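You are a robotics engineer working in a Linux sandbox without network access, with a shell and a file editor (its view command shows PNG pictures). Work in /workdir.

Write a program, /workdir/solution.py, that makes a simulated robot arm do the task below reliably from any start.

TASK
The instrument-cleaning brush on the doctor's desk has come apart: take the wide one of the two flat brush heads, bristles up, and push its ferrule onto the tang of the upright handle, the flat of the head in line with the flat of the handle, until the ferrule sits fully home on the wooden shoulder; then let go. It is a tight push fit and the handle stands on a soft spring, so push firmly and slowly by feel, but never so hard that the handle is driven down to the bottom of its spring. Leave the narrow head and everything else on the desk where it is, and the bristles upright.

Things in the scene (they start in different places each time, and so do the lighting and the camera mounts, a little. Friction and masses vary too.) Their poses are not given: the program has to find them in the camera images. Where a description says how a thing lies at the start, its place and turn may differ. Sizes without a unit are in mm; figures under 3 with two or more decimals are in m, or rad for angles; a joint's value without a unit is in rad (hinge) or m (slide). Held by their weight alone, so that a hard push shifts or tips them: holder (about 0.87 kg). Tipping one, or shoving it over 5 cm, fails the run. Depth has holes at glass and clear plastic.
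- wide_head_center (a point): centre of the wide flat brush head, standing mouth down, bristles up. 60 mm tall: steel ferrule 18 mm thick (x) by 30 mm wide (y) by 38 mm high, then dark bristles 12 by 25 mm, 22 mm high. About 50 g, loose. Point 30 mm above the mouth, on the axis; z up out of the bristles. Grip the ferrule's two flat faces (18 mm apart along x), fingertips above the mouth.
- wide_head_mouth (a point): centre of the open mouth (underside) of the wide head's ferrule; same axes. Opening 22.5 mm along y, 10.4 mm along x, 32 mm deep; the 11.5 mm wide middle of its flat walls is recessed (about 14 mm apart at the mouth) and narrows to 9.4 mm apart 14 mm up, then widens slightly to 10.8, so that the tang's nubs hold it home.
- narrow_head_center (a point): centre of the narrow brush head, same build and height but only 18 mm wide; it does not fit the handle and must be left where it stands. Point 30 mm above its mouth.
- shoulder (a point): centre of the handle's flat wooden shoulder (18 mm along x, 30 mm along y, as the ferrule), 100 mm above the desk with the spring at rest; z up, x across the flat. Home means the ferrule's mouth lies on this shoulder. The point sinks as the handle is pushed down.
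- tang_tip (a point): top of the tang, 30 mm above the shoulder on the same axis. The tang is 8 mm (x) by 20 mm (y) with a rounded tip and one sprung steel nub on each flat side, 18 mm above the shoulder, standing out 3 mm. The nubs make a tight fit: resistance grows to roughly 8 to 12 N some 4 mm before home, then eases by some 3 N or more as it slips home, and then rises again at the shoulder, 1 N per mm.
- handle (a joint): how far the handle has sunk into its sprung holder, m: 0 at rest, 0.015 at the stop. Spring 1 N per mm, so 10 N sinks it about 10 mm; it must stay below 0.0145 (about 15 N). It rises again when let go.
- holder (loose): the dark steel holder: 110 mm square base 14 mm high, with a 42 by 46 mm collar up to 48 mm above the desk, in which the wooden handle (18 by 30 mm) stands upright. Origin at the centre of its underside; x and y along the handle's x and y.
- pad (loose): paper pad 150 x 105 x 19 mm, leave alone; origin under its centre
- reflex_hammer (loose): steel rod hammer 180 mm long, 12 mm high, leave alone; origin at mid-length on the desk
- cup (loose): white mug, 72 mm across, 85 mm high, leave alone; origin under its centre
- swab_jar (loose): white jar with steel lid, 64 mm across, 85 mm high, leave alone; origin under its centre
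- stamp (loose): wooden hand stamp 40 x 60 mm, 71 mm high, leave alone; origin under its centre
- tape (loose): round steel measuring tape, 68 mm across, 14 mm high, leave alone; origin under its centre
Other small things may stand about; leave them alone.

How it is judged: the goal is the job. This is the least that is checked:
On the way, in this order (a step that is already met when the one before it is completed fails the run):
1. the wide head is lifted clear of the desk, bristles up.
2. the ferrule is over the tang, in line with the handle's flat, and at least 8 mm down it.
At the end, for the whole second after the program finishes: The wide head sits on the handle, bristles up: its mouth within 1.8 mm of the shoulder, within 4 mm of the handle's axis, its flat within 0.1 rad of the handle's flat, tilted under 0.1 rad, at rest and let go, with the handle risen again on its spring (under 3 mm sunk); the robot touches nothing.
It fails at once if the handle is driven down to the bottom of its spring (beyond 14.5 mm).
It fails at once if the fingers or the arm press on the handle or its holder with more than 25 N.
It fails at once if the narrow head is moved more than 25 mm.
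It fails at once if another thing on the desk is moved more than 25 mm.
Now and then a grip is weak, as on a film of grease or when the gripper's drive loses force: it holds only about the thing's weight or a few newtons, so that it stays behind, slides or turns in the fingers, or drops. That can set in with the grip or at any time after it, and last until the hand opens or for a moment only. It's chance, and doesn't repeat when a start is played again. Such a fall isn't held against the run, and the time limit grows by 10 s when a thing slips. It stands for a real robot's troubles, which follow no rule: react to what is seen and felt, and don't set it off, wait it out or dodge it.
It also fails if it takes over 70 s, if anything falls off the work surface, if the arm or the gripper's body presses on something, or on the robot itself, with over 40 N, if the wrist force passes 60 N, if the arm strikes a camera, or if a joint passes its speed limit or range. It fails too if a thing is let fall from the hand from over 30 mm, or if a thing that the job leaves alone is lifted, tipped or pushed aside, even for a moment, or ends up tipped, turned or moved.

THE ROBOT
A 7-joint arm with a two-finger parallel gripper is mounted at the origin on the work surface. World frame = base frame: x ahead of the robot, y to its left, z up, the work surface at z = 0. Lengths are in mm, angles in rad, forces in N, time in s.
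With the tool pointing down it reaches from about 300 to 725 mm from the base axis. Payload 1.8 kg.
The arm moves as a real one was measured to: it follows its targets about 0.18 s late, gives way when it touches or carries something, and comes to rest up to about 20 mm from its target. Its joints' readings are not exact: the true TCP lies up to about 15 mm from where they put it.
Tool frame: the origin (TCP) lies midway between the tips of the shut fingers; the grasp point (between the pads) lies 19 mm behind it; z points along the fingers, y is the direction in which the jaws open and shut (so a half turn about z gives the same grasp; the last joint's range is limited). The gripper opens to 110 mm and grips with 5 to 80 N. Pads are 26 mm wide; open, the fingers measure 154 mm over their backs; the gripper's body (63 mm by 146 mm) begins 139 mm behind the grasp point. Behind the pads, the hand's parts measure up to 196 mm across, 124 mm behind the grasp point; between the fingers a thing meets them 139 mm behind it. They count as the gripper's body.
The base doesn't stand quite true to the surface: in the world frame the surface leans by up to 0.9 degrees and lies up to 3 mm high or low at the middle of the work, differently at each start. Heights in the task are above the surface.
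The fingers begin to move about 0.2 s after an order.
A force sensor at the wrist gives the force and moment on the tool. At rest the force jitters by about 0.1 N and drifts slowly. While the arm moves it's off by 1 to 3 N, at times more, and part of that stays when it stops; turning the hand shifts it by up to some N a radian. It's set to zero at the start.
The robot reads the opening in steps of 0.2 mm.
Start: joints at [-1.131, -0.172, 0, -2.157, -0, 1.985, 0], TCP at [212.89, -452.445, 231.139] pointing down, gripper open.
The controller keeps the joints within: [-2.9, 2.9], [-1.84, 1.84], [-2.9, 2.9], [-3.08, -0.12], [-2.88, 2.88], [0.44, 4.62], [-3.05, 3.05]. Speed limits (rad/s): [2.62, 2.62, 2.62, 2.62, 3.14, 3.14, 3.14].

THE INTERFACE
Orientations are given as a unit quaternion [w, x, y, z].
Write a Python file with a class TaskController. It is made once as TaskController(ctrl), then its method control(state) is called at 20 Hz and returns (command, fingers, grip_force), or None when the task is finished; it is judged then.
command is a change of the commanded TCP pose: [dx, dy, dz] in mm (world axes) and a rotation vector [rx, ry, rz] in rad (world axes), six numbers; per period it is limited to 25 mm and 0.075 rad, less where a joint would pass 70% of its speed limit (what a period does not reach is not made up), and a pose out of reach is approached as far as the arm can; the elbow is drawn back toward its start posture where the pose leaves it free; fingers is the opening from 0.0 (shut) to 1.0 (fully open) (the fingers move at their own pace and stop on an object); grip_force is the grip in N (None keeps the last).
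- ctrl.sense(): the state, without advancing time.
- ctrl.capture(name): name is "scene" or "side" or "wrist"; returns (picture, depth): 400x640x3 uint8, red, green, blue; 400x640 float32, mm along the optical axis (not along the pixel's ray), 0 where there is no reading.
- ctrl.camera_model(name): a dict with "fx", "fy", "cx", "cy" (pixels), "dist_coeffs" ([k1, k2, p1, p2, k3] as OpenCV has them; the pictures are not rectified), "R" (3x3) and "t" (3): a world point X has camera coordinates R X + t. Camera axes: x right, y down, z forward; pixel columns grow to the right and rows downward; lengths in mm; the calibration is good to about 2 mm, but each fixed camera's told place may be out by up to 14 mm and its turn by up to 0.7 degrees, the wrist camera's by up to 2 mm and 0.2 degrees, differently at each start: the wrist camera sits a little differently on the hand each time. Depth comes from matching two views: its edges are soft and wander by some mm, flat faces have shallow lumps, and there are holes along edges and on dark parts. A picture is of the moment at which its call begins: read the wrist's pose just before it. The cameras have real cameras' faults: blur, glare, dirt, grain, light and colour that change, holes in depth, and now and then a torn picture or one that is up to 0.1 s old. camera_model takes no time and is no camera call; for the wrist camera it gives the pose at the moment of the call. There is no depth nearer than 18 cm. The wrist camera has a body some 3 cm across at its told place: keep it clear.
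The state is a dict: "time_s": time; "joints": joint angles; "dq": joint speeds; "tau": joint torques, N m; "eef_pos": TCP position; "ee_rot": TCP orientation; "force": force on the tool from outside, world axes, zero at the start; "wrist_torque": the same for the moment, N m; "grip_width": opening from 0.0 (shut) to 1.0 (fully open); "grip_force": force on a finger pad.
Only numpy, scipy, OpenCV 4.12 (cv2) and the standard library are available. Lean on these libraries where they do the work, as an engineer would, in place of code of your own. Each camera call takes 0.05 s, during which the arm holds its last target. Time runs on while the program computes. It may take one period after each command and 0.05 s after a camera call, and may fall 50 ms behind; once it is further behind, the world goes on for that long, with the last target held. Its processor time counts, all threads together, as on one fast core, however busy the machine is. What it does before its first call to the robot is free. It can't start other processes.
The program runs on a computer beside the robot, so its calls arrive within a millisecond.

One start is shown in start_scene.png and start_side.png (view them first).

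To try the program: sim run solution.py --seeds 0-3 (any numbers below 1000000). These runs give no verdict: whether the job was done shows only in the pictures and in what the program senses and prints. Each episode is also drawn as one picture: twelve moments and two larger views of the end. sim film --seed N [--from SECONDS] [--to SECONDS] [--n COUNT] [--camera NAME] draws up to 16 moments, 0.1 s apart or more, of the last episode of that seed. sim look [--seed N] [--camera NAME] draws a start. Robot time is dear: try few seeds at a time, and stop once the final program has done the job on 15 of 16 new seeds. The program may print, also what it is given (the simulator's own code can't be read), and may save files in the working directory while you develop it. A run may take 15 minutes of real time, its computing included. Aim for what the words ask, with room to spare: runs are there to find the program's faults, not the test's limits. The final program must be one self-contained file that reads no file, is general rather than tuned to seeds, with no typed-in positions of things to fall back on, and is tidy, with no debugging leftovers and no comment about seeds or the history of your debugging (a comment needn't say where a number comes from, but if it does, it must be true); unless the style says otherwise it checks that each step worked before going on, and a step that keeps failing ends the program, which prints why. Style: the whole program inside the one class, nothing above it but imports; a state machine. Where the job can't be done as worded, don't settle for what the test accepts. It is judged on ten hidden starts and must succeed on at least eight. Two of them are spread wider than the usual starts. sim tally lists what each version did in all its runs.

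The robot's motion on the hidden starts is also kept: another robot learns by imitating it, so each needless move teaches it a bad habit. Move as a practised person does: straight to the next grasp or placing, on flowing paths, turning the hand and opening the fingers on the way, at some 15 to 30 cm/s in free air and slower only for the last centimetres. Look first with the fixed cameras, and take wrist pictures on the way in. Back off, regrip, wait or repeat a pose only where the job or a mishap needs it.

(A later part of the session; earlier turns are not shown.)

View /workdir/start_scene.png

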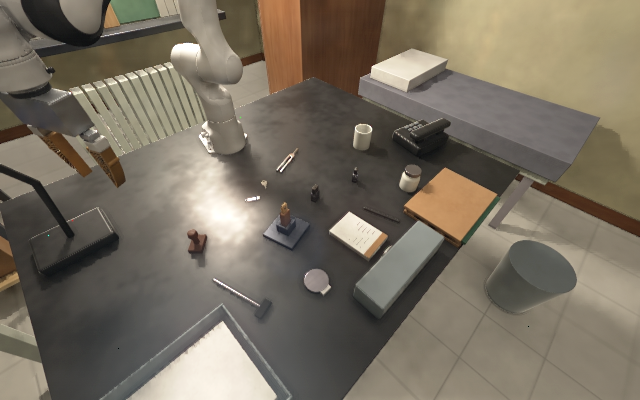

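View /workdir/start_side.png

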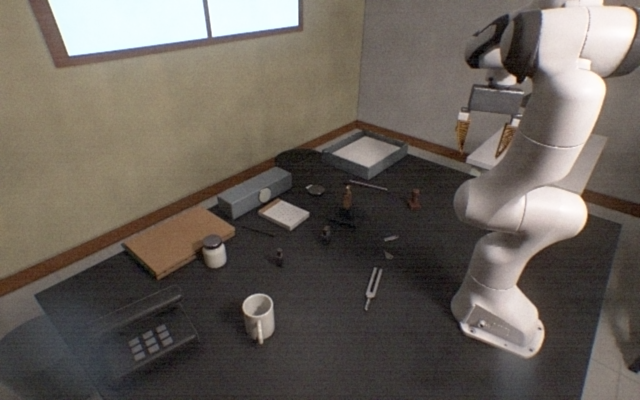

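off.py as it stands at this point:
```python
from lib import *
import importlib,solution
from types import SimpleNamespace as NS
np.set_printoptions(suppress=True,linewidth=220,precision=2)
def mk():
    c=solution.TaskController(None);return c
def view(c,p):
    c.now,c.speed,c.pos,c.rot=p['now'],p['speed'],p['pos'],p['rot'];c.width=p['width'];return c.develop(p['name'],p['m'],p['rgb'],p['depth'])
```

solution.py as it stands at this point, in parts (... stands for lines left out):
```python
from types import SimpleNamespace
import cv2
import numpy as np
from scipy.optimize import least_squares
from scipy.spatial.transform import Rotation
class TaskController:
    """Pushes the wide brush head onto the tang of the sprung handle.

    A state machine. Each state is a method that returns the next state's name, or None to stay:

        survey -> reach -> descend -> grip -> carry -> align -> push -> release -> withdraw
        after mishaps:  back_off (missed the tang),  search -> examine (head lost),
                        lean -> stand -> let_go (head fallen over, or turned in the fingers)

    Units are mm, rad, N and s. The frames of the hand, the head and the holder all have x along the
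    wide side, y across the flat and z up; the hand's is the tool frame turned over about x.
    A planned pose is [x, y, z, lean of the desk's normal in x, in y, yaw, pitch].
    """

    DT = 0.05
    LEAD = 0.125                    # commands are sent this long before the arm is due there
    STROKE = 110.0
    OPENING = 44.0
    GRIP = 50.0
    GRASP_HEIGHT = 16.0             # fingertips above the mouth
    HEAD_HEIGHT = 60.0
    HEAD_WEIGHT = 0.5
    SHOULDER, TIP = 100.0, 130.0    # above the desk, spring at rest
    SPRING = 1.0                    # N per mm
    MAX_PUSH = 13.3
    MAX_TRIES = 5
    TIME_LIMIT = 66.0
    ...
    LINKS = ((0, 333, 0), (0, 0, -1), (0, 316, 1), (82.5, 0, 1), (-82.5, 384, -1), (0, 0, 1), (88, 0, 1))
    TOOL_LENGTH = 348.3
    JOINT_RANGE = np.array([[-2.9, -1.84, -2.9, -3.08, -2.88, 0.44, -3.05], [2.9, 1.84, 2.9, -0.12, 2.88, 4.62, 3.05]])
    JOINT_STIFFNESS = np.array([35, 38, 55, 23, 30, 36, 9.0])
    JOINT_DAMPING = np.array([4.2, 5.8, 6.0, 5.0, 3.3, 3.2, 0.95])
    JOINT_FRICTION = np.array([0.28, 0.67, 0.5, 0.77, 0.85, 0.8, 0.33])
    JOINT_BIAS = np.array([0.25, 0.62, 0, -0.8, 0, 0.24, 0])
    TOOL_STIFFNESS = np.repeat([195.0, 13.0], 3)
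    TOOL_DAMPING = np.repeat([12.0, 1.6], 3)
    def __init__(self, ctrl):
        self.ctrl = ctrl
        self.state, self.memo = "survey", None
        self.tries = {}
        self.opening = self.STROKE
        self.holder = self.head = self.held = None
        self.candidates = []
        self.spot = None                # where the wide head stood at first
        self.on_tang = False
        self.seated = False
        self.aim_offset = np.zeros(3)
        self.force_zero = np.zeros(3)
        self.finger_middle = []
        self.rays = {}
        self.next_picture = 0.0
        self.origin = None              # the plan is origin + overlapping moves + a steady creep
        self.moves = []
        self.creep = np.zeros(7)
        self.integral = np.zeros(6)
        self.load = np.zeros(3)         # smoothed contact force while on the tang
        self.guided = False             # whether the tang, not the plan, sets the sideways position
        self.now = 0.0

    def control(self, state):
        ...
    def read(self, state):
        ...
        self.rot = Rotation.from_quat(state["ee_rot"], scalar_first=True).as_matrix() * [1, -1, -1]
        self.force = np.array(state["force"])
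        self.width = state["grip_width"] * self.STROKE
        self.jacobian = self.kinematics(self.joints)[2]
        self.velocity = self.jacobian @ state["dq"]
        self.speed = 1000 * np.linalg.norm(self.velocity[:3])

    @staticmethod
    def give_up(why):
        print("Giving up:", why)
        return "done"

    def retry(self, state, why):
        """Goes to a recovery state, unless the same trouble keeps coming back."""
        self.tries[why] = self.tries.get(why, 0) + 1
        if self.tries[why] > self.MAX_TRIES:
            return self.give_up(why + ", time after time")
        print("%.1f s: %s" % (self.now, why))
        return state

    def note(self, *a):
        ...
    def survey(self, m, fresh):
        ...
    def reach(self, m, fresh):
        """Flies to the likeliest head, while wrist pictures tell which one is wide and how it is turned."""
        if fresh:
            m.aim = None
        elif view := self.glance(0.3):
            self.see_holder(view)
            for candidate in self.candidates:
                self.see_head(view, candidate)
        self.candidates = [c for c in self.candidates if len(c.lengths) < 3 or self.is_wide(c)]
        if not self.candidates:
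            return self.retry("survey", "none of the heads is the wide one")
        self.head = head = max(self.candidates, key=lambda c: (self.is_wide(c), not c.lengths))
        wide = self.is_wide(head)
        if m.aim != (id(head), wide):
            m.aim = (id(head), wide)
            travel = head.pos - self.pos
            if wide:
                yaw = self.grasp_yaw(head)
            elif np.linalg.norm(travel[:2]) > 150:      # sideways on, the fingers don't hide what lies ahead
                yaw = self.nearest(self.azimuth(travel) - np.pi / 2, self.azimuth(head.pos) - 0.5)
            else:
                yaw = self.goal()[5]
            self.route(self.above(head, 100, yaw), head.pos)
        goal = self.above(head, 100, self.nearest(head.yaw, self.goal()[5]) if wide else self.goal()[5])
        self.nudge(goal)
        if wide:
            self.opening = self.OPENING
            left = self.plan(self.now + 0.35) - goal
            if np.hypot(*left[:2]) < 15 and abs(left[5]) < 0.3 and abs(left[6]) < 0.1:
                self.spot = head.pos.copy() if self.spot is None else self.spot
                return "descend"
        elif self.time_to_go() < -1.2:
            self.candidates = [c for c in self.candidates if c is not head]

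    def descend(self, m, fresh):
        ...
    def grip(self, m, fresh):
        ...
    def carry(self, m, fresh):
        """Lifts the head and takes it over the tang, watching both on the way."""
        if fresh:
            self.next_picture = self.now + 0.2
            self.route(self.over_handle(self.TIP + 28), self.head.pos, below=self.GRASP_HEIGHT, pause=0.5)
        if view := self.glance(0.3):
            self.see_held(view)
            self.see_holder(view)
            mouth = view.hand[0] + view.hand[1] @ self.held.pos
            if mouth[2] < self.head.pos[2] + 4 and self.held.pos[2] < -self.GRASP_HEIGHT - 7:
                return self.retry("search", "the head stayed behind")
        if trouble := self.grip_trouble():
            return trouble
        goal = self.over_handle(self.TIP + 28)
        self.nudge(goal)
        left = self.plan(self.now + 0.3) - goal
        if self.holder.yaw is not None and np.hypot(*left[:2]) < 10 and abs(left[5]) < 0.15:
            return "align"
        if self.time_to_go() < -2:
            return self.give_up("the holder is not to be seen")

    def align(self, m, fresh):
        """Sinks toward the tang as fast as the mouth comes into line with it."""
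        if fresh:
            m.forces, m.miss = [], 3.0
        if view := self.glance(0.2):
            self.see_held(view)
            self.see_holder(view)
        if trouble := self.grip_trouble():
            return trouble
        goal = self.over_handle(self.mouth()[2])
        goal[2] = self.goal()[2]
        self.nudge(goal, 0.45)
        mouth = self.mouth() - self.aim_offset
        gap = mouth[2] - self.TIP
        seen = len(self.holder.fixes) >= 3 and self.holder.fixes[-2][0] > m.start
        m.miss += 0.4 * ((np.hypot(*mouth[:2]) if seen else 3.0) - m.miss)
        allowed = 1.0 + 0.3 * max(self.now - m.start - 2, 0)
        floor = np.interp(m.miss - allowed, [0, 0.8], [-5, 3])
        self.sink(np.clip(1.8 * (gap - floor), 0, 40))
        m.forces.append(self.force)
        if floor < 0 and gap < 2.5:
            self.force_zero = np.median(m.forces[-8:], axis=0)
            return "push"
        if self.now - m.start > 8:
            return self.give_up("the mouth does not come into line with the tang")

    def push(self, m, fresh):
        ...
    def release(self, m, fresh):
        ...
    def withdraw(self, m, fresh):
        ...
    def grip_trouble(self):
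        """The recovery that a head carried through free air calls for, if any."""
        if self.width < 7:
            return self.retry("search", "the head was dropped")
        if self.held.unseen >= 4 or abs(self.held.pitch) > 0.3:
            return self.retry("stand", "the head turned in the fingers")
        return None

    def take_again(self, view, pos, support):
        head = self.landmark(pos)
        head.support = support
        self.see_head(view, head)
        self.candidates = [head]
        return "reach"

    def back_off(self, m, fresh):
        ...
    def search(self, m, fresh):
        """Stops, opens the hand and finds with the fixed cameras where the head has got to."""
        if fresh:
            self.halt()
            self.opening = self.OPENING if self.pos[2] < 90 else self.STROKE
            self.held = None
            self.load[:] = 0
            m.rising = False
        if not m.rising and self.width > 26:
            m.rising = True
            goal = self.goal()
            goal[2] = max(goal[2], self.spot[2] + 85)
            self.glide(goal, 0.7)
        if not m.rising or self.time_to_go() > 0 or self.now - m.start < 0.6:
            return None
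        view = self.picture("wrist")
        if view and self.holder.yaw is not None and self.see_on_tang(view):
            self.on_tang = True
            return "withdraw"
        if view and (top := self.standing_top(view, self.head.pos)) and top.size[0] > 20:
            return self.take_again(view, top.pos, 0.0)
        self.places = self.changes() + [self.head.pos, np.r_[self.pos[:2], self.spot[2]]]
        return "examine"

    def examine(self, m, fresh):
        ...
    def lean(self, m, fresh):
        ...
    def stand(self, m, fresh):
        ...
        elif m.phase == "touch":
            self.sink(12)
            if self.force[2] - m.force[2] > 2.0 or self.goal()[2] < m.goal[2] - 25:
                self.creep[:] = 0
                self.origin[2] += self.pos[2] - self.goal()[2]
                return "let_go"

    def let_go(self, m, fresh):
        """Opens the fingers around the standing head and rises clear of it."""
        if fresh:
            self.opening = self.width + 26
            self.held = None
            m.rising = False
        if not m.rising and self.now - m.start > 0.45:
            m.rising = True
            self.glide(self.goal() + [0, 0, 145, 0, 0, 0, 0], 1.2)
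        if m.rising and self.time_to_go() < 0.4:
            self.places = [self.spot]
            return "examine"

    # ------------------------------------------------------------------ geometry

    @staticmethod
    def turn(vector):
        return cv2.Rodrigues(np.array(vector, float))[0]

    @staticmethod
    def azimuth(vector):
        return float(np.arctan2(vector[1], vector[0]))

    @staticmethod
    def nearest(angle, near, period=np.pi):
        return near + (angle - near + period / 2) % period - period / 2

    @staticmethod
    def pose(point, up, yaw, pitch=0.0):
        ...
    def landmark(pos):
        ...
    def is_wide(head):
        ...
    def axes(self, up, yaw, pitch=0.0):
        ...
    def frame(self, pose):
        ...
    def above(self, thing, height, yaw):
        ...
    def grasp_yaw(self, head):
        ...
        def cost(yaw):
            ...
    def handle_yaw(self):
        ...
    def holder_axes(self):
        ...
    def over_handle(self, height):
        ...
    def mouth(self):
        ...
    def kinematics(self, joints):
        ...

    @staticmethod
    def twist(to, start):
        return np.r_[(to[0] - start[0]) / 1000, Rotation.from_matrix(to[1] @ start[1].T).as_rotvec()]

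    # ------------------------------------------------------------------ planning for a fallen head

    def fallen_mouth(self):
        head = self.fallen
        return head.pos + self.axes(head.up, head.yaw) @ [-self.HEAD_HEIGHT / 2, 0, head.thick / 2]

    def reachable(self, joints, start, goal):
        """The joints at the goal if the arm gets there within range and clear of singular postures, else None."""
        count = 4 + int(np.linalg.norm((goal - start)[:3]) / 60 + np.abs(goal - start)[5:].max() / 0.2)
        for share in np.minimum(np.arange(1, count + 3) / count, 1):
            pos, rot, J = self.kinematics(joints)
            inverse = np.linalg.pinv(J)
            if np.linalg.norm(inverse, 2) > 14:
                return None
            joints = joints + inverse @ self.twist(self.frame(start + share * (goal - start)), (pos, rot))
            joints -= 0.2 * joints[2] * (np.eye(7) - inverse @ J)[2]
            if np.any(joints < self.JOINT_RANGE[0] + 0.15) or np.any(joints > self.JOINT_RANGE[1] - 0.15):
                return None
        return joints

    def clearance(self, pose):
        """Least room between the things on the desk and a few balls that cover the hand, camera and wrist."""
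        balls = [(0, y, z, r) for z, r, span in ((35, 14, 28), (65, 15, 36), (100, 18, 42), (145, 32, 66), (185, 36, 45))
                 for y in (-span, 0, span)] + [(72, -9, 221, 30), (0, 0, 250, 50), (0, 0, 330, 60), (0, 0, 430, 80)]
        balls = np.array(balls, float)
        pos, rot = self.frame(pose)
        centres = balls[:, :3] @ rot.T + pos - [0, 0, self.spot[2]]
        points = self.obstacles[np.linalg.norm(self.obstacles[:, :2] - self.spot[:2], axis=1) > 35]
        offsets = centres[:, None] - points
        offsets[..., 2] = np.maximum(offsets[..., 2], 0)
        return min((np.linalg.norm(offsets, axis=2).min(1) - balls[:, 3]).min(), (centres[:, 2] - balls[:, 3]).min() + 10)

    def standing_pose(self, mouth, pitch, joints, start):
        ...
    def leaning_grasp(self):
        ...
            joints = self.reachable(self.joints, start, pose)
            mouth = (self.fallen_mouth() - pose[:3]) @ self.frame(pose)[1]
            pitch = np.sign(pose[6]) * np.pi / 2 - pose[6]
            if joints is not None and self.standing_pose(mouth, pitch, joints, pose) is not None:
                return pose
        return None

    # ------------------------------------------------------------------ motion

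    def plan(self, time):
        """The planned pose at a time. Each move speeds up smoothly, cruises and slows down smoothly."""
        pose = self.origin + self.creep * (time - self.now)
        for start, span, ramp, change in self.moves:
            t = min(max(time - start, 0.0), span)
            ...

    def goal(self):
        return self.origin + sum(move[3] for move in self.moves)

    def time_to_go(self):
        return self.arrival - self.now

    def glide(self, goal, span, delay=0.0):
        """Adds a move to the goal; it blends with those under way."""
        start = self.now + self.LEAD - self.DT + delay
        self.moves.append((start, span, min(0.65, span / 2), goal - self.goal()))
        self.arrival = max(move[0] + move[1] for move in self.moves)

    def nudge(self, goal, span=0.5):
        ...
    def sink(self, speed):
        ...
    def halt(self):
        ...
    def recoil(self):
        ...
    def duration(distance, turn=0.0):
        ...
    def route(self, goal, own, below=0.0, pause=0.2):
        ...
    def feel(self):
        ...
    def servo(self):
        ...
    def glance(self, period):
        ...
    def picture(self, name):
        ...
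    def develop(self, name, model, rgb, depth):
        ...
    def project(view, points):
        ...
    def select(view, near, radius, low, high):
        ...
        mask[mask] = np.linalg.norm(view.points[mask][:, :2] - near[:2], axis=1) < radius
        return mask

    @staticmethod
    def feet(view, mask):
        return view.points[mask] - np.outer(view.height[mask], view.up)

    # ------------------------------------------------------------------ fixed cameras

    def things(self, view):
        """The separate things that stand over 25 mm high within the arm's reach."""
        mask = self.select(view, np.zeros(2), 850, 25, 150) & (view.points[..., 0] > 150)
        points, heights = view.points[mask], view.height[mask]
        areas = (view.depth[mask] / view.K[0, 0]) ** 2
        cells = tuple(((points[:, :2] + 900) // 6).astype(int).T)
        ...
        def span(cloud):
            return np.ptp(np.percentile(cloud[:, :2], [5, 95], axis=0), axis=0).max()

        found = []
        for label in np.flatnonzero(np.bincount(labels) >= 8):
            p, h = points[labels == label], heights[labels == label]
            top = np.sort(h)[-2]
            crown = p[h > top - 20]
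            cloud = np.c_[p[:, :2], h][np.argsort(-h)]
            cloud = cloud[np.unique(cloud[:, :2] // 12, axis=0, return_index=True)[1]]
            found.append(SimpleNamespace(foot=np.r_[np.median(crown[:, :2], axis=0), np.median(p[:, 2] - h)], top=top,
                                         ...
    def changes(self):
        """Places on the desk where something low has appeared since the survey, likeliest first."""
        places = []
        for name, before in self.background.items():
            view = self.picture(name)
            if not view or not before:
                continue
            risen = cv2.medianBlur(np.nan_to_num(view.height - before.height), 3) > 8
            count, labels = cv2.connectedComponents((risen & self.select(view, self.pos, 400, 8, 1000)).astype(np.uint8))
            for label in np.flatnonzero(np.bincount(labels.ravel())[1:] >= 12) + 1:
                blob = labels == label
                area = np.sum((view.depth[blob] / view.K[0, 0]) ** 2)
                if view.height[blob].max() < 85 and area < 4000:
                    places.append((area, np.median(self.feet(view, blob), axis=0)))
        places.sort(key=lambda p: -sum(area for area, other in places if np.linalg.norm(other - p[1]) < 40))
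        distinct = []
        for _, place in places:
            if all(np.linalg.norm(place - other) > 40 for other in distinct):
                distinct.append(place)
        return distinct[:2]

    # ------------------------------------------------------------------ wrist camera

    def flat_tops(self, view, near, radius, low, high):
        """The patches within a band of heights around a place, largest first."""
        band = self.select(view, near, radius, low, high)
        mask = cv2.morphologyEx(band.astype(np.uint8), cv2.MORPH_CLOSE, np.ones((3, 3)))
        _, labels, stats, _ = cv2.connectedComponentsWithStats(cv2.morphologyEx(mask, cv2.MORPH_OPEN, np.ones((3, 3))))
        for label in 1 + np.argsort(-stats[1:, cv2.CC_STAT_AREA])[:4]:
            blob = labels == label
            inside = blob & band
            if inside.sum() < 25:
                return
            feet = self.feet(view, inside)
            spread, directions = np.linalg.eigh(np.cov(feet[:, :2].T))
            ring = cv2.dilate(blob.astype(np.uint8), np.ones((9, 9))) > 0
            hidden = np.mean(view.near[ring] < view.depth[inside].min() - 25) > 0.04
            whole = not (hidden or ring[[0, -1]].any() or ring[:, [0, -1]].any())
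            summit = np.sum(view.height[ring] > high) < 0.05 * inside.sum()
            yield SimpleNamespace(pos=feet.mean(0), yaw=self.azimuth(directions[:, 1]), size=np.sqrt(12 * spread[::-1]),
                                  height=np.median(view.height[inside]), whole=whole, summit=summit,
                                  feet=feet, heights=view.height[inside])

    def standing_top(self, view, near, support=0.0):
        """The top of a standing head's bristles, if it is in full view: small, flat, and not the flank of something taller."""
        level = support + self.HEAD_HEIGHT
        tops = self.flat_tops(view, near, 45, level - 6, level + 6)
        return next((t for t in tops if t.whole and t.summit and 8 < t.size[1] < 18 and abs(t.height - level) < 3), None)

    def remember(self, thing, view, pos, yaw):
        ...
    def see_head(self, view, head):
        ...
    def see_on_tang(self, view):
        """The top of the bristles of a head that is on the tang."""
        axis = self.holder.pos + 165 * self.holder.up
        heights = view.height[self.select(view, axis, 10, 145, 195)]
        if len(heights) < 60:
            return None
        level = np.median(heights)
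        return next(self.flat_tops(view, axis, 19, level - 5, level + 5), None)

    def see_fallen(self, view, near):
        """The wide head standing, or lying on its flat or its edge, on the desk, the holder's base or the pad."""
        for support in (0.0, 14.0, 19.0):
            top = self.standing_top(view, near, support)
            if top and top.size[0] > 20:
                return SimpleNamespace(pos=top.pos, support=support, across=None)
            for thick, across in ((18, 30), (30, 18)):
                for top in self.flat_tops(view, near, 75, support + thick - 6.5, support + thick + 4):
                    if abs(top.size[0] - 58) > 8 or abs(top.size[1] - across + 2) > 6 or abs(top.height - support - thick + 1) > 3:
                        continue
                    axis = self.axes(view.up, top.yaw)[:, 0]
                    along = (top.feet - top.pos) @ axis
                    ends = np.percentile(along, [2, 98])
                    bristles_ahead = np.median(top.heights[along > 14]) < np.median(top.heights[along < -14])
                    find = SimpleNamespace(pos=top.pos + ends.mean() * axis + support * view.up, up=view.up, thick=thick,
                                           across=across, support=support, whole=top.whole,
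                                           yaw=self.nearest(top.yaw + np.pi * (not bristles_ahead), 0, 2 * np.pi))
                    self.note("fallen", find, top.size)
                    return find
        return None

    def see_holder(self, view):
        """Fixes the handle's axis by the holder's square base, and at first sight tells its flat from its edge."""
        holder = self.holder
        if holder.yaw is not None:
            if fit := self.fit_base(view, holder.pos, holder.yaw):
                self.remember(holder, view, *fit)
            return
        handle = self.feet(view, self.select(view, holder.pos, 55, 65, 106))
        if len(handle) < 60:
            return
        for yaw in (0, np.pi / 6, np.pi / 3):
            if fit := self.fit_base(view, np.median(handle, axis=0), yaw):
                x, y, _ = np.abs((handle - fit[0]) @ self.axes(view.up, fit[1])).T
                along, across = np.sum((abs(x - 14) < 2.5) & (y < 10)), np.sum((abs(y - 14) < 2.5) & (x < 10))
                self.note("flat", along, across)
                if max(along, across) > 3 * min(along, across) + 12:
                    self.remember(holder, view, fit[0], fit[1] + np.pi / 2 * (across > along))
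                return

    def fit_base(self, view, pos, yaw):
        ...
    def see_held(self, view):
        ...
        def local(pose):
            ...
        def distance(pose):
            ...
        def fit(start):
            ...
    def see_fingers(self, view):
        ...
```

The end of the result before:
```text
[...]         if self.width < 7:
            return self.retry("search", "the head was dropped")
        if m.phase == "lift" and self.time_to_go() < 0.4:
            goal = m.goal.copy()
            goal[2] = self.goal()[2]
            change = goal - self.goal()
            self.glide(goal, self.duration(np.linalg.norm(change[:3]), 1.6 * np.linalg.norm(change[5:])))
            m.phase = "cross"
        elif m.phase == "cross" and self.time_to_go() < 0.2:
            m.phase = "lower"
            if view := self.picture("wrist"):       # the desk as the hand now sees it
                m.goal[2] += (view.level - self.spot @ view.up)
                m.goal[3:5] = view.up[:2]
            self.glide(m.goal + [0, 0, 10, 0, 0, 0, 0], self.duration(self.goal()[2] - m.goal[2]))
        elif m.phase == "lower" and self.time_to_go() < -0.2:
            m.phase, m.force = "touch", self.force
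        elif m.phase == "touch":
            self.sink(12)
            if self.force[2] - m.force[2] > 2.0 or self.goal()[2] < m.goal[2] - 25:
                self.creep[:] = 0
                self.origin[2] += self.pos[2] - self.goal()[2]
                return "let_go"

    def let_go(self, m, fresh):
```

```bash
cd /workdir; python3 - <<'E'
exec(open('ed.py').read())
def B(a,b,t):
    global s
    i=s.index(a);j=s.index(b,i);s=s[:i]+t+s[j:]
B("        if view and (top := self.standing_top(view, self.head.pos))","    def let_go",'''        find = view and (self.see_fallen(view, self.head.pos) or self.see_fallen(view, self.pos, 200))
        if find and find.standing:
            return self.take_again(view, find)
        self.places = [find.pos] if find else self.changes() + [self.head.pos]
        return "examine"

    def examine(self, m, fresh):
        """Looks down on the next likely place to learn how the head stands or lies there."""
        if fresh:
            if not self.places:
                return self.retry("search", "the head is not to be found")
            m.place, m.finds, m.looks = self.places.pop(0), 0, 0
            self.opening = self.STROKE
            up, yaw = self.holder.up, self.goal()[5]
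            self.route(self.pose(m.place + self.axes(up, yaw) @ [-25, 0, 165], up, yaw), m.place)
        if self.time_to_go() < 0.2 and (view := self.glance(0.15)):
            m.looks += 1
            self.see_holder(view)
            if find := self.see_fallen(view, m.place):
                m.finds += 1
                if m.finds >= 2 and find.standing:
                    return self.take_again(view, find)
                if m.finds >= 2:
                    self.fallen, find.around = find, self.surroundings(view, find)
                    return "approach"
        return "examine" if m.looks > 4 else None

    def approach(self, m, fresh):
        """Plans how to take the lying head and brings the hand over it."""
        head = self.fallen
        if fresh:
            plan = self.plan_standing_up(head) if head.flat else None
            plan = plan or self.plan_laying_clear(head)
            if plan is None:
                return self.give_up("the fallen head lies where it cannot be picked up")
            grasp, self.placing = plan
            head.offset = grasp[:3] - head.pos
            self.opening = head.across + 22
            self.route(grasp + [0, 0, 150, 0, 0, 0, 0], head.pos)
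        return "lower" if self.time_to_go() < 0.2 else None

    def lower(self, m, fresh):
        """Lowers the fingers beside the lying head, ready to stop at a touch."""
        head = self.fallen
        if fresh:
            m.force = self.force
            self.glide(np.r_[head.pos + head.offset, self.goal()[3:]], 1.9)
        if self.time_to_go() > 0.3 and (view := self.glance(0.25)):
            find = self.see_fallen(view, head.pos)
            if find and not find.standing and find.whole and find.flat == head.flat:
                head.pos = find.pos
            head.pos[2] += view.level - head.pos @ view.up
            self.nudge(np.r_[head.pos + head.offset, view.up[:2], self.goal()[5:]])
        if np.linalg.norm(self.force - m.force) > 6:
            self.recoil()
            if self.pos[2] > head.pos[2] + head.offset[2] + 7:
                return self.retry("search", "the fingers met something on the way down")
            return "pinch"
        return "pinch" if self.time_to_go() < 0 else None

    def pinch(self, m, fresh):
        """Shuts the fingers on the lying head."""
        self.opening = 0.0
        if self.now - m.start < 0.7:
            return None
        return "transfer" if 9 < self.width < 32 else self.retry("search", "the grip missed the fallen head")

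    def transfer(self, m, fresh):
        """Lifts the head and turns it on the way to the spot it first stood on."""
        if fresh:
            self.halt()
            start = self.goal()
            over = np.r_[self.placing[:2], max(start[2], self.spot[2] + 175), self.placing[3:]]
            rising = self.duration(over[2] - start[2])
            self.glide(np.r_[start[:2], over[2], start[3:]], rising)
            change = over - self.goal()
            self.glide(over, self.duration(np.linalg.norm(change[:3]), 1.4 * np.linalg.norm(change[5:])), rising - 0.4)
        if self.width < 7:
            return self.retry("search", "the head was dropped")
        return "set_down" if self.time_to_go() < 0.2 else None

    def set_down(self, m, fresh):
        """Lowers the head until the desk is felt."""
        if fresh:
            m.force = None
            if view := self.picture("wrist"):       # the desk as the hand now sees it
                self.placing[2] += view.level - self.spot @ view.up
                self.placing[3:5] = view.up[:2]
            self.glide(self.placing + [0, 0, 10, 0, 0, 0, 0], 0.3 + self.duration(self.goal()[2] - self.placing[2]))
        if self.width < 7:
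            return self.retry("search", "the head was dropped")
        if self.time_to_go() < -0.2:
            m.force = self.force if m.force is None else m.force
            self.sink(12)
            if self.force[2] - m.force[2] > 2.0 or self.goal()[2] < self.placing[2] - 35:
                self.creep[:] = 0
                self.origin[2] += self.pos[2] - self.goal()[2]
                return "let_go"
        return None

''')
R('''"""Opens the fingers around the standing head and rises clear of it."""''','''"""Opens the fingers around the head and rises clear of it."""''')
R('''            return self.retry("stand", "the head turned in the fingers")''','''            self.placing = self.standing_pose(self.held.pos, self.held.pitch, self.joints, self.goal())
            if self.placing is None:
                return self.give_up("the head turned in the fingers, and there is no room to stand it up")
            return self.retry("transfer", "the head turned in the fingers")''')
R('''    def take_again(self, view, pos, support):
        head = self.landmark(pos)
        head.support = support''','''    def take_again(self, view, find):
        """Starts over with a head that has been found standing."""
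        head = self.landmark(find.pos)
        head.support = find.support''')
R("lean -> stand -> let_go (head fallen over, or turned in the fingers)","approach -> lower -> pinch -> transfer -> set_down -> let_go (head fallen over)")
B("    def fallen_mouth","    def reachable","")
B("    def clearance","    # ------------------------------------------------------------------ motion",'''    def clearance(self, pose, points):
        """Least room between balls that cover the hand, camera and wrist, and the desk with its (x, y, height) points."""
        balls = [(x, y, 6, 6) for x in (-7, 7) for y in (-27, 27)]
        balls += [(0, y, z, r) for z, r, span in ((35, 13, 28), (65, 15, 34), (100, 18, 40), (145, 32, 66), (185, 36, 45))
                  for y in (-span, 0, span)]
        balls = np.array(balls + [(72, -9, 221, 30), (0, 0, 250, 50), (0, 0, 330, 60), (0, 0, 430, 80)], float)
        pos, rot = self.frame(pose)
        centres = balls[:, :3] @ rot.T + pos
        offsets = centres[:, None] - points
        offsets[..., 2] = np.maximum(offsets[..., 2], 0)
        return np.min(np.linalg.norm(offsets, axis=2).min(1) - balls[:, 3]), np.min(centres[4:, 2] - balls[4:, 3])

    def room(self, pose, points, desk):
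        return min(self.clearance(pose - [0, 0, desk, 0, 0, 0, 0], points))

    def around_spot(self):
        return self.obstacles[np.linalg.norm(self.obstacles[:, :2] - self.spot[:2], axis=1) > 35]

    def standing_pose(self, mouth, pitch, joints, start):
        """The hand's pose that stands the head on its old spot, with the least turn that leaves room."""
        up, high, points = self.head.up, np.eye(7)[2] * 150, self.around_spot()
        yaws = start[5] + 0.35 * np.array(sorted(range(-9, 10), key=abs))
        poses = [self.pose(self.spot - self.axes(up, yaw, -pitch) @ mouth, up, yaw, -pitch) for yaw in yaws]
        rooms = [self.room(pose, points, self.spot[2]) for pose in poses]
        for index in np.argsort(-np.minimum(rooms, 25), kind="stable"):
            if rooms[index] > 5:
                over = self.reachable(joints, start, poses[index] + high)
                if over is not None and self.reachable(over, poses[index] + high, poses[index]) is not None:
                    return poses[index]
        return None

    def plan_standing_up(self, head):
        """(grasp, placing) for a head lying flat: the hand leans toward the bristles, then a quarter turn the other way."""
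        start, options, axes = self.goal(), [], self.axes(head.up, head.yaw)
        for lean in (0.75, 0.6, 0.45, 0.3):
            for halves in range(-3, 4):
                yaw, way = head.yaw + np.pi * halves, 1 - 2 * (halves % 2)
                point = head.pos + axes @ [-12, 0, max(3 + 13 * np.sin(lean), head.top / 2 - 4)]
                grasp = self.pose(point, head.up, yaw, way * lean)
                if abs(yaw - self.azimuth(point)) < 3.2 and (room := self.room(grasp, head.around, head.pos[2])) > 5:
                    options.append((abs(yaw - start[5]) - 4 * lean - 0.2 * min(room, 15), grasp))
        for _, grasp in sorted(options, key=lambda option: option[0]):
            joints = self.reachable(self.joints, start, grasp)
            mouth = (head.pos + axes @ [-self.HEAD_HEIGHT / 2, 0, head.top / 2] - grasp[:3]) @ self.frame(grasp)[1]
            pitch = np.sign(grasp[6]) * np.pi / 2 - grasp[6]
            if joints is not None and (placing := self.standing_pose(mouth, pitch, joints, grasp)) is not None:
                return grasp, placing
        return None

    def plan_laying_clear(self, head):
        """(grasp, placing) for a propped or hemmed-in head: taken from above and laid where it can be stood up."""
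        yaw = self.nearest(head.yaw, (self.goal()[5] + self.azimuth(head.pos)) / 2)
        heights = np.arange(max(head.top - 18, 4), head.top - 4, 1.5)
        grasps = (self.pose(head.pos + height * head.up, head.up, yaw) for height in heights)
        grasp = next((g for g in grasps if self.room(g, head.around, head.pos[2]) > 2), None)
        if grasp is None:
            return None

        def ways_up(turned):
            laid = SimpleNamespace(pos=self.spot, up=head.up, top=18.0, around=self.around_spot())
            return sum(self.plan_standing_up(SimpleNamespace(**vars(laid), yaw=end)) is not None for end in (turned, turned - np.pi))

        best = max((self.nearest(yaw + turn, self.azimuth(self.spot)) for turn in np.arange(4) * np.pi / 4), key=ways_up)
        return grasp, self.pose(self.spot + [0, 0, grasp[2] - head.pos[2]], head.up, best)

''')
# merge clearance/room
R('''    def clearance(self, pose, points):''','''    def room(self, pose, points, desk):''')
R("centres = balls[:, :3] @ rot.T + pos\n","centres = balls[:, :3] @ rot.T + pos - [0, 0, desk]\n")
R('''        return np.min(np.linalg.norm(offsets, axis=2).min(1) - balls[:, 3]), np.min(centres[4:, 2] - balls[4:, 3])

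    def room(self, pose, points, desk):
        return min(self.clearance(pose - [0, 0, desk, 0, 0, 0, 0], points))
''','''        return min(np.min(np.linalg.norm(offsets, axis=2).min(1) - balls[:, 3]), np.min(centres[4:, 2] - balls[4:, 3]))
''')
R('''    def flat_tops(self, view, near, radius, low, high):
        """The patches within a band of heights around a place, largest first."""
        band = self.select(view, near, radius, low, high)
''','''    def patches(self, view, near, radius, low, high, allowed=True):
        """The patches within a band of heights around a place, largest first."""
        band = self.select(view, near, radius, low, high) & allowed
''')
s=s.replace("self.flat_tops(","self.patches(").replace("cv2.CC_STAT_AREA])[:4]","cv2.CC_STAT_AREA])[:6]")
B("    def see_fallen","    def see_holder",'''    def see_fallen(self, view, near, radius=75):
        """The wide head near a place: standing, lying flat on the desk, or propped on something."""
        for support in (0.0, 14.0, 19.0):       # the desk, the holder's base, the pad
            top = self.standing_top(view, near, support)
            if top and top.size[0] > 20:
                return SimpleNamespace(standing=True, pos=top.pos, support=support)
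        extent = np.abs((view.points - self.holder.pos.astype(np.float32)) @ self.holder_axes().astype(np.float32))
        extent = np.maximum(extent[..., 0], extent[..., 1])
        off_holder = (extent > 59) | (extent > 28) & (view.height > 19)
        for low in (11, 23):
            for top in self.patches(view, near, radius, low, 56, off_holder):
                if not (top.summit and 42 < top.size[0] < 72 and 12 < top.size[1] < 36 and top.height > 15.5):
                    continue
                axis = self.axes(view.up, top.yaw)[:, 0]
                along = (top.feet - top.pos) @ axis
                ahead, behind = np.median(top.heights[along > 12]), np.median(top.heights[along < -12])
                thick, across = (18, 30) if top.size[1] > 22 else (30, 18)
                flat = abs(max(ahead, behind) - thick) < 1.5 and 1 < abs(ahead - behind) < 4.5 and top.size[0] > 52
                yaw = self.nearest(top.yaw + np.pi * (ahead > behind), 0, 2 * np.pi)    # toward the thinner bristles
                self.note("fallen", flat, top.pos.round(1), top.size, ahead, behind, yaw)
                return SimpleNamespace(standing=False, flat=flat, pos=top.pos + np.percentile(along, [2, 98]).mean() * axis,
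                                       up=view.up, yaw=yaw, across=across, whole=top.whole,
                                       top=thick if flat else top.height)
        return None

    def surroundings(self, view, head):
        """(x, y, height) of what stands around a fallen head: close by from the wrist, further off from the survey."""
        mask = self.select(view, head.pos, 150, 6, 140) & (view.depth - view.near < 10)
        feet = self.feet(view, mask)
        x, y, _ = np.abs((feet - head.pos) @ self.axes(head.up, head.yaw)).T
        close = np.c_[feet[:, :2], view.height[mask]][(x > 36) | (y > head.across / 2 + 5)]
        further = self.around_spot()
        return np.vstack([self.thin_out(close, 5), further[np.linalg.norm(further[:, :2] - head.pos[:2], axis=1) > 90]])

''')
R('''            cloud = np.c_[p[:, :2], h][np.argsort(-h)]
            cloud = cloud[np.unique(cloud[:, :2] // 12, axis=0, return_index=True)[1]]
''','''            cloud = self.thin_out(np.c_[p[:, :2], h], 12)
''')
R('''    # ------------------------------------------------------------------ fixed cameras
''','''    @staticmethod
    def thin_out(points, cell):
        """The highest of the (x, y, height) points in each square cell."""
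        points = points[np.argsort(-points[:, 2])]
        return points[np.unique(points[:, :2] // cell, axis=0, return_index=True)[1]]

    # ------------------------------------------------------------------ fixed cameras
''')
R("(risen & self.select(view, self.pos, 400, 8, 1000))","(risen & (before.height < 22) & self.select(view, self.pos, 400, 8, 1000))")
R("if view.height[blob].max() < 85 and area < 4000:","if view.height[blob].max() < 85 and 300 < area < 4000:")
R("if all(np.linalg.norm(place - other) > 40 for other in distinct):","if 300 < np.hypot(*place[:2]) < 740 and all(np.linalg.norm(place - other) > 40 for other in distinct):")
# earlier hand-over while the hand is still turning
R("""            left = self.plan(self.now + 0.35) - goal
            if np.hypot(*left[:2]) < 15 and abs(left[5]) < 0.3 and abs(left[6]) < 0.1:""","""            if self.nearly_there(goal, 15, 0.25):""")
R("""        left = self.plan(self.now + 0.3) - goal
        if self.holder.yaw is not None and np.hypot(*left[:2]) < 10 and abs(left[5]) < 0.15:""","""        if self.holder.yaw is not None and self.nearly_there(goal, 15, 0.1):""")
R("""    def glide(self""","""    def nearly_there(self, goal, distance, angle):
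        \"\"\"Whether the move is so far along that the way down may blend in with its end.\"\"\"
        return (np.hypot(*(self.plan(self.now + 0.35) - goal)[:2]) < distance
                and np.abs(self.plan(self.now + 0.8) - goal)[5:].max() < angle)

    def glide(self""")
R("((np.hypot(*mouth[:2]) if seen else 3.0) - m.miss)","((np.hypot(*mouth[:2]) + 10 * abs(self.rot[:, 0] @ self.holder_axes()[:, 1]) if seen else 3.0) - m.miss)")
R("allowed = 1.0 + 0.3","allowed = 1.1 + 0.3")
R("        self.spot = None                # where the wide head stood at first\n","        self.spot = None                # where the wide head stood at first\n        self.background, self.obstacles = {}, None\n        self.places, self.fallen, self.placing = [], None, None\n")
R("        self.moves = []\n        self.creep = np.zeros(7)","        self.moves, self.arrival = [], 0.0\n        self.creep = np.zeros(7)")
W()
E
cat > v7.py <<'E'
from off import *
import time
for tag in (3238,2584):
    log,P=load(tag);c=mk();it=iter(P);c.picture=lambda n:view(c,next(it));c.survey(None,True);c.note=print
    c.head=c.candidates[0];c.spot=c.head.pos
    for p in [p for p in P if p['state'] in('search','examine','lean') and p['name']=='wrist'][:7]:
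        l=min(log,key=lambda l:abs(l[4]-p['now']));c.origin=None;c.read(l[0]);c.origin=np.r_[c.pos,0,0,c.azimuth(c.rot[:,0]),0];c.holder.pos,c.holder.yaw=p['holder']
        v=view(c,p);t=time.time();f=c.see_fallen(v,c.pos,200);print(p['state'],time.time()-t)
        if f and not f.standing:
            f.around=c.surroundings(v,f);t=time.time();print(f.flat and c.plan_standing_up(f),c.plan_laying_clear(f),time.time()-t)
E
OMP_NUM_THREADS=1 python3 v7.py
```

```text
fallen False [ 606.1 -154.     4.7] [59.04 29.32] 20.544998 32.42108 2.0529544776786857
search 0.018982648849487305
False (array([ 606.66, -154.8 ,   21.  ,   -0.01,    0.03,    2.05,    0.  ]), array([534.53, -67.5 ,  16.71,  -0.01,   0.03,  -1.09,   0.  ])) 0.21916651725769043
fallen False [ 605.9 -153.3    4.8] [60.32 29.26] 20.479458 32.544548 2.040964941883673
examine 0.016016006469726562
False (array([ 606.7 , -154.58,   20.86,   -0.01,    0.03,    2.04,    0.  ]), array([534.53, -67.5 ,  16.51,  -0.01,   0.03,  -1.1 ,   0.  ])) 0.22051644325256348
fallen False [ 606.6 -153.5    5.2] [60.47 29.28] 20.42397 32.52268 2.050968845333734
examine 0.019880294799804688
False (array([ 607.1 , -154.16,   21.66,   -0.01,    0.03,    2.05,    0.  ]), array([534.53, -67.5 ,  16.86,  -0.01,   0.03,  -1.09,   0.  ])) 0.22061681747436523
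fallen False [ 606.3 -153.3    5. ] [59.63 29.56] 20.4631 32.836384 2.0134181366122403
examine 0.01666736602783203
False (array([ 606.71, -153.97,   20.09,   -0.01,    0.03,    2.01,    0.  ]), array([534.53, -67.5 ,  15.56,  -0.01,   0.03,  -1.13,   0.  ])) 0.17174696922302246
fallen False [ 605.9 -153.2    4.8] [59.86 29.72] 20.372683 32.435772 2.022456745461401
examine 0.013747453689575195
False (array([ 606.61, -154.32,   22.38,   -0.01,    0.03,    2.02,    0.  ]), array([534.53, -67.5 ,  17.97,  -0.01,   0.03,  -1.12,   0.  ])) 0.16977906227111816
fallen False [ 606.3 -153.6    5.1] [59.7  29.21] 20.604618 32.719402 2.05369658952287
examine 0.014433860778808594
False (array([ 606.96, -154.5 ,   21.14,   -0.01,    0.03,    2.05,    0.  ]), array([534.53, -67.5 ,  16.48,  -0.01,   0.03,  -1.09,   0.  ])) 0.21103668212890625
examine 0.02569437026977539
search 0.008526802062988281
fallen True [ 594.9 -116.7    5.7] [59.2  27.89] 17.673239 15.057058 -1.1186905483563567
examine 0.010408639907836914
(array([ 589.91, -106.22,   17.21,   -0.  ,    0.03,   -1.12,    0.75]), array([532.35, 166.74,  18.19,   0.  ,   0.  ,  -0.77,  -0.82])) (array([ 595.19, -117.25,    9.71,   -0.  ,    0.03,   -1.12,    0.  ]), array([534.4 , 164.75,   4.19,  -0.  ,   0.03,  -1.12,   0.  ])) 0.28372859954833984
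fallen True [ 594.8 -116.2    5.7] [59.06 28.07] 17.893585 15.034516 -1.1026023503248368
examine 0.010750293731689453
(array([ 589.63, -105.76,   17.2 ,   -0.01,    0.03,   -1.1 ,    0.75]), array([532.31, 166.71,  18.19,   0.  ,   0.  ,  -0.75,  -0.82])) (array([ 595.08, -116.7 ,    9.7 ,   -0.01,    0.03,   -1.1 ,    0.  ]), array([534.4 , 164.75,   4.19,  -0.01,   0.03,  -1.1 ,   0.  ])) 0.29778552055358887
fallen True [ 588.2 -122.3   -2. ] [61.64 27.39] 17.49508 14.985148 -1.1515781726737213
lean 0.011610746383666992
None (array([ 587.37, -120.17,    1.88,    0.01,    0.04,   -1.15,    0.  ]), array([534.4 , 164.75,   4.19,   0.01,   0.04,  -1.15,   0.  ])) 0.07042193412780762
fallen True [ 588.2 -122.6   -2.1] [61.63 27.84] 17.908493 15.114729 -1.121474995380236
lean 0.01145029067993164
None (array([ 587.3 , -120.42,    1.8 ,    0.01,    0.04,   -1.12,    0.  ]), array([534.4 , 164.75,   4.19,   0.01,   0.04,  -1.12,   0.  ])) 0.07053661346435547
fallen True [ 588.3 -122.7   -2. ] [61.97 27.51] 17.786758 15.128908 -1.1115561011563493
lean 0.011760950088500977
None None 0.015377283096313477
fallen True [ 588.4 -121.8   -1.9] [61.36 28.34] 17.600685 15.32392 -1.1198255659266536
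lean 0.011146783828735352
None None 0.01397562026977539
```

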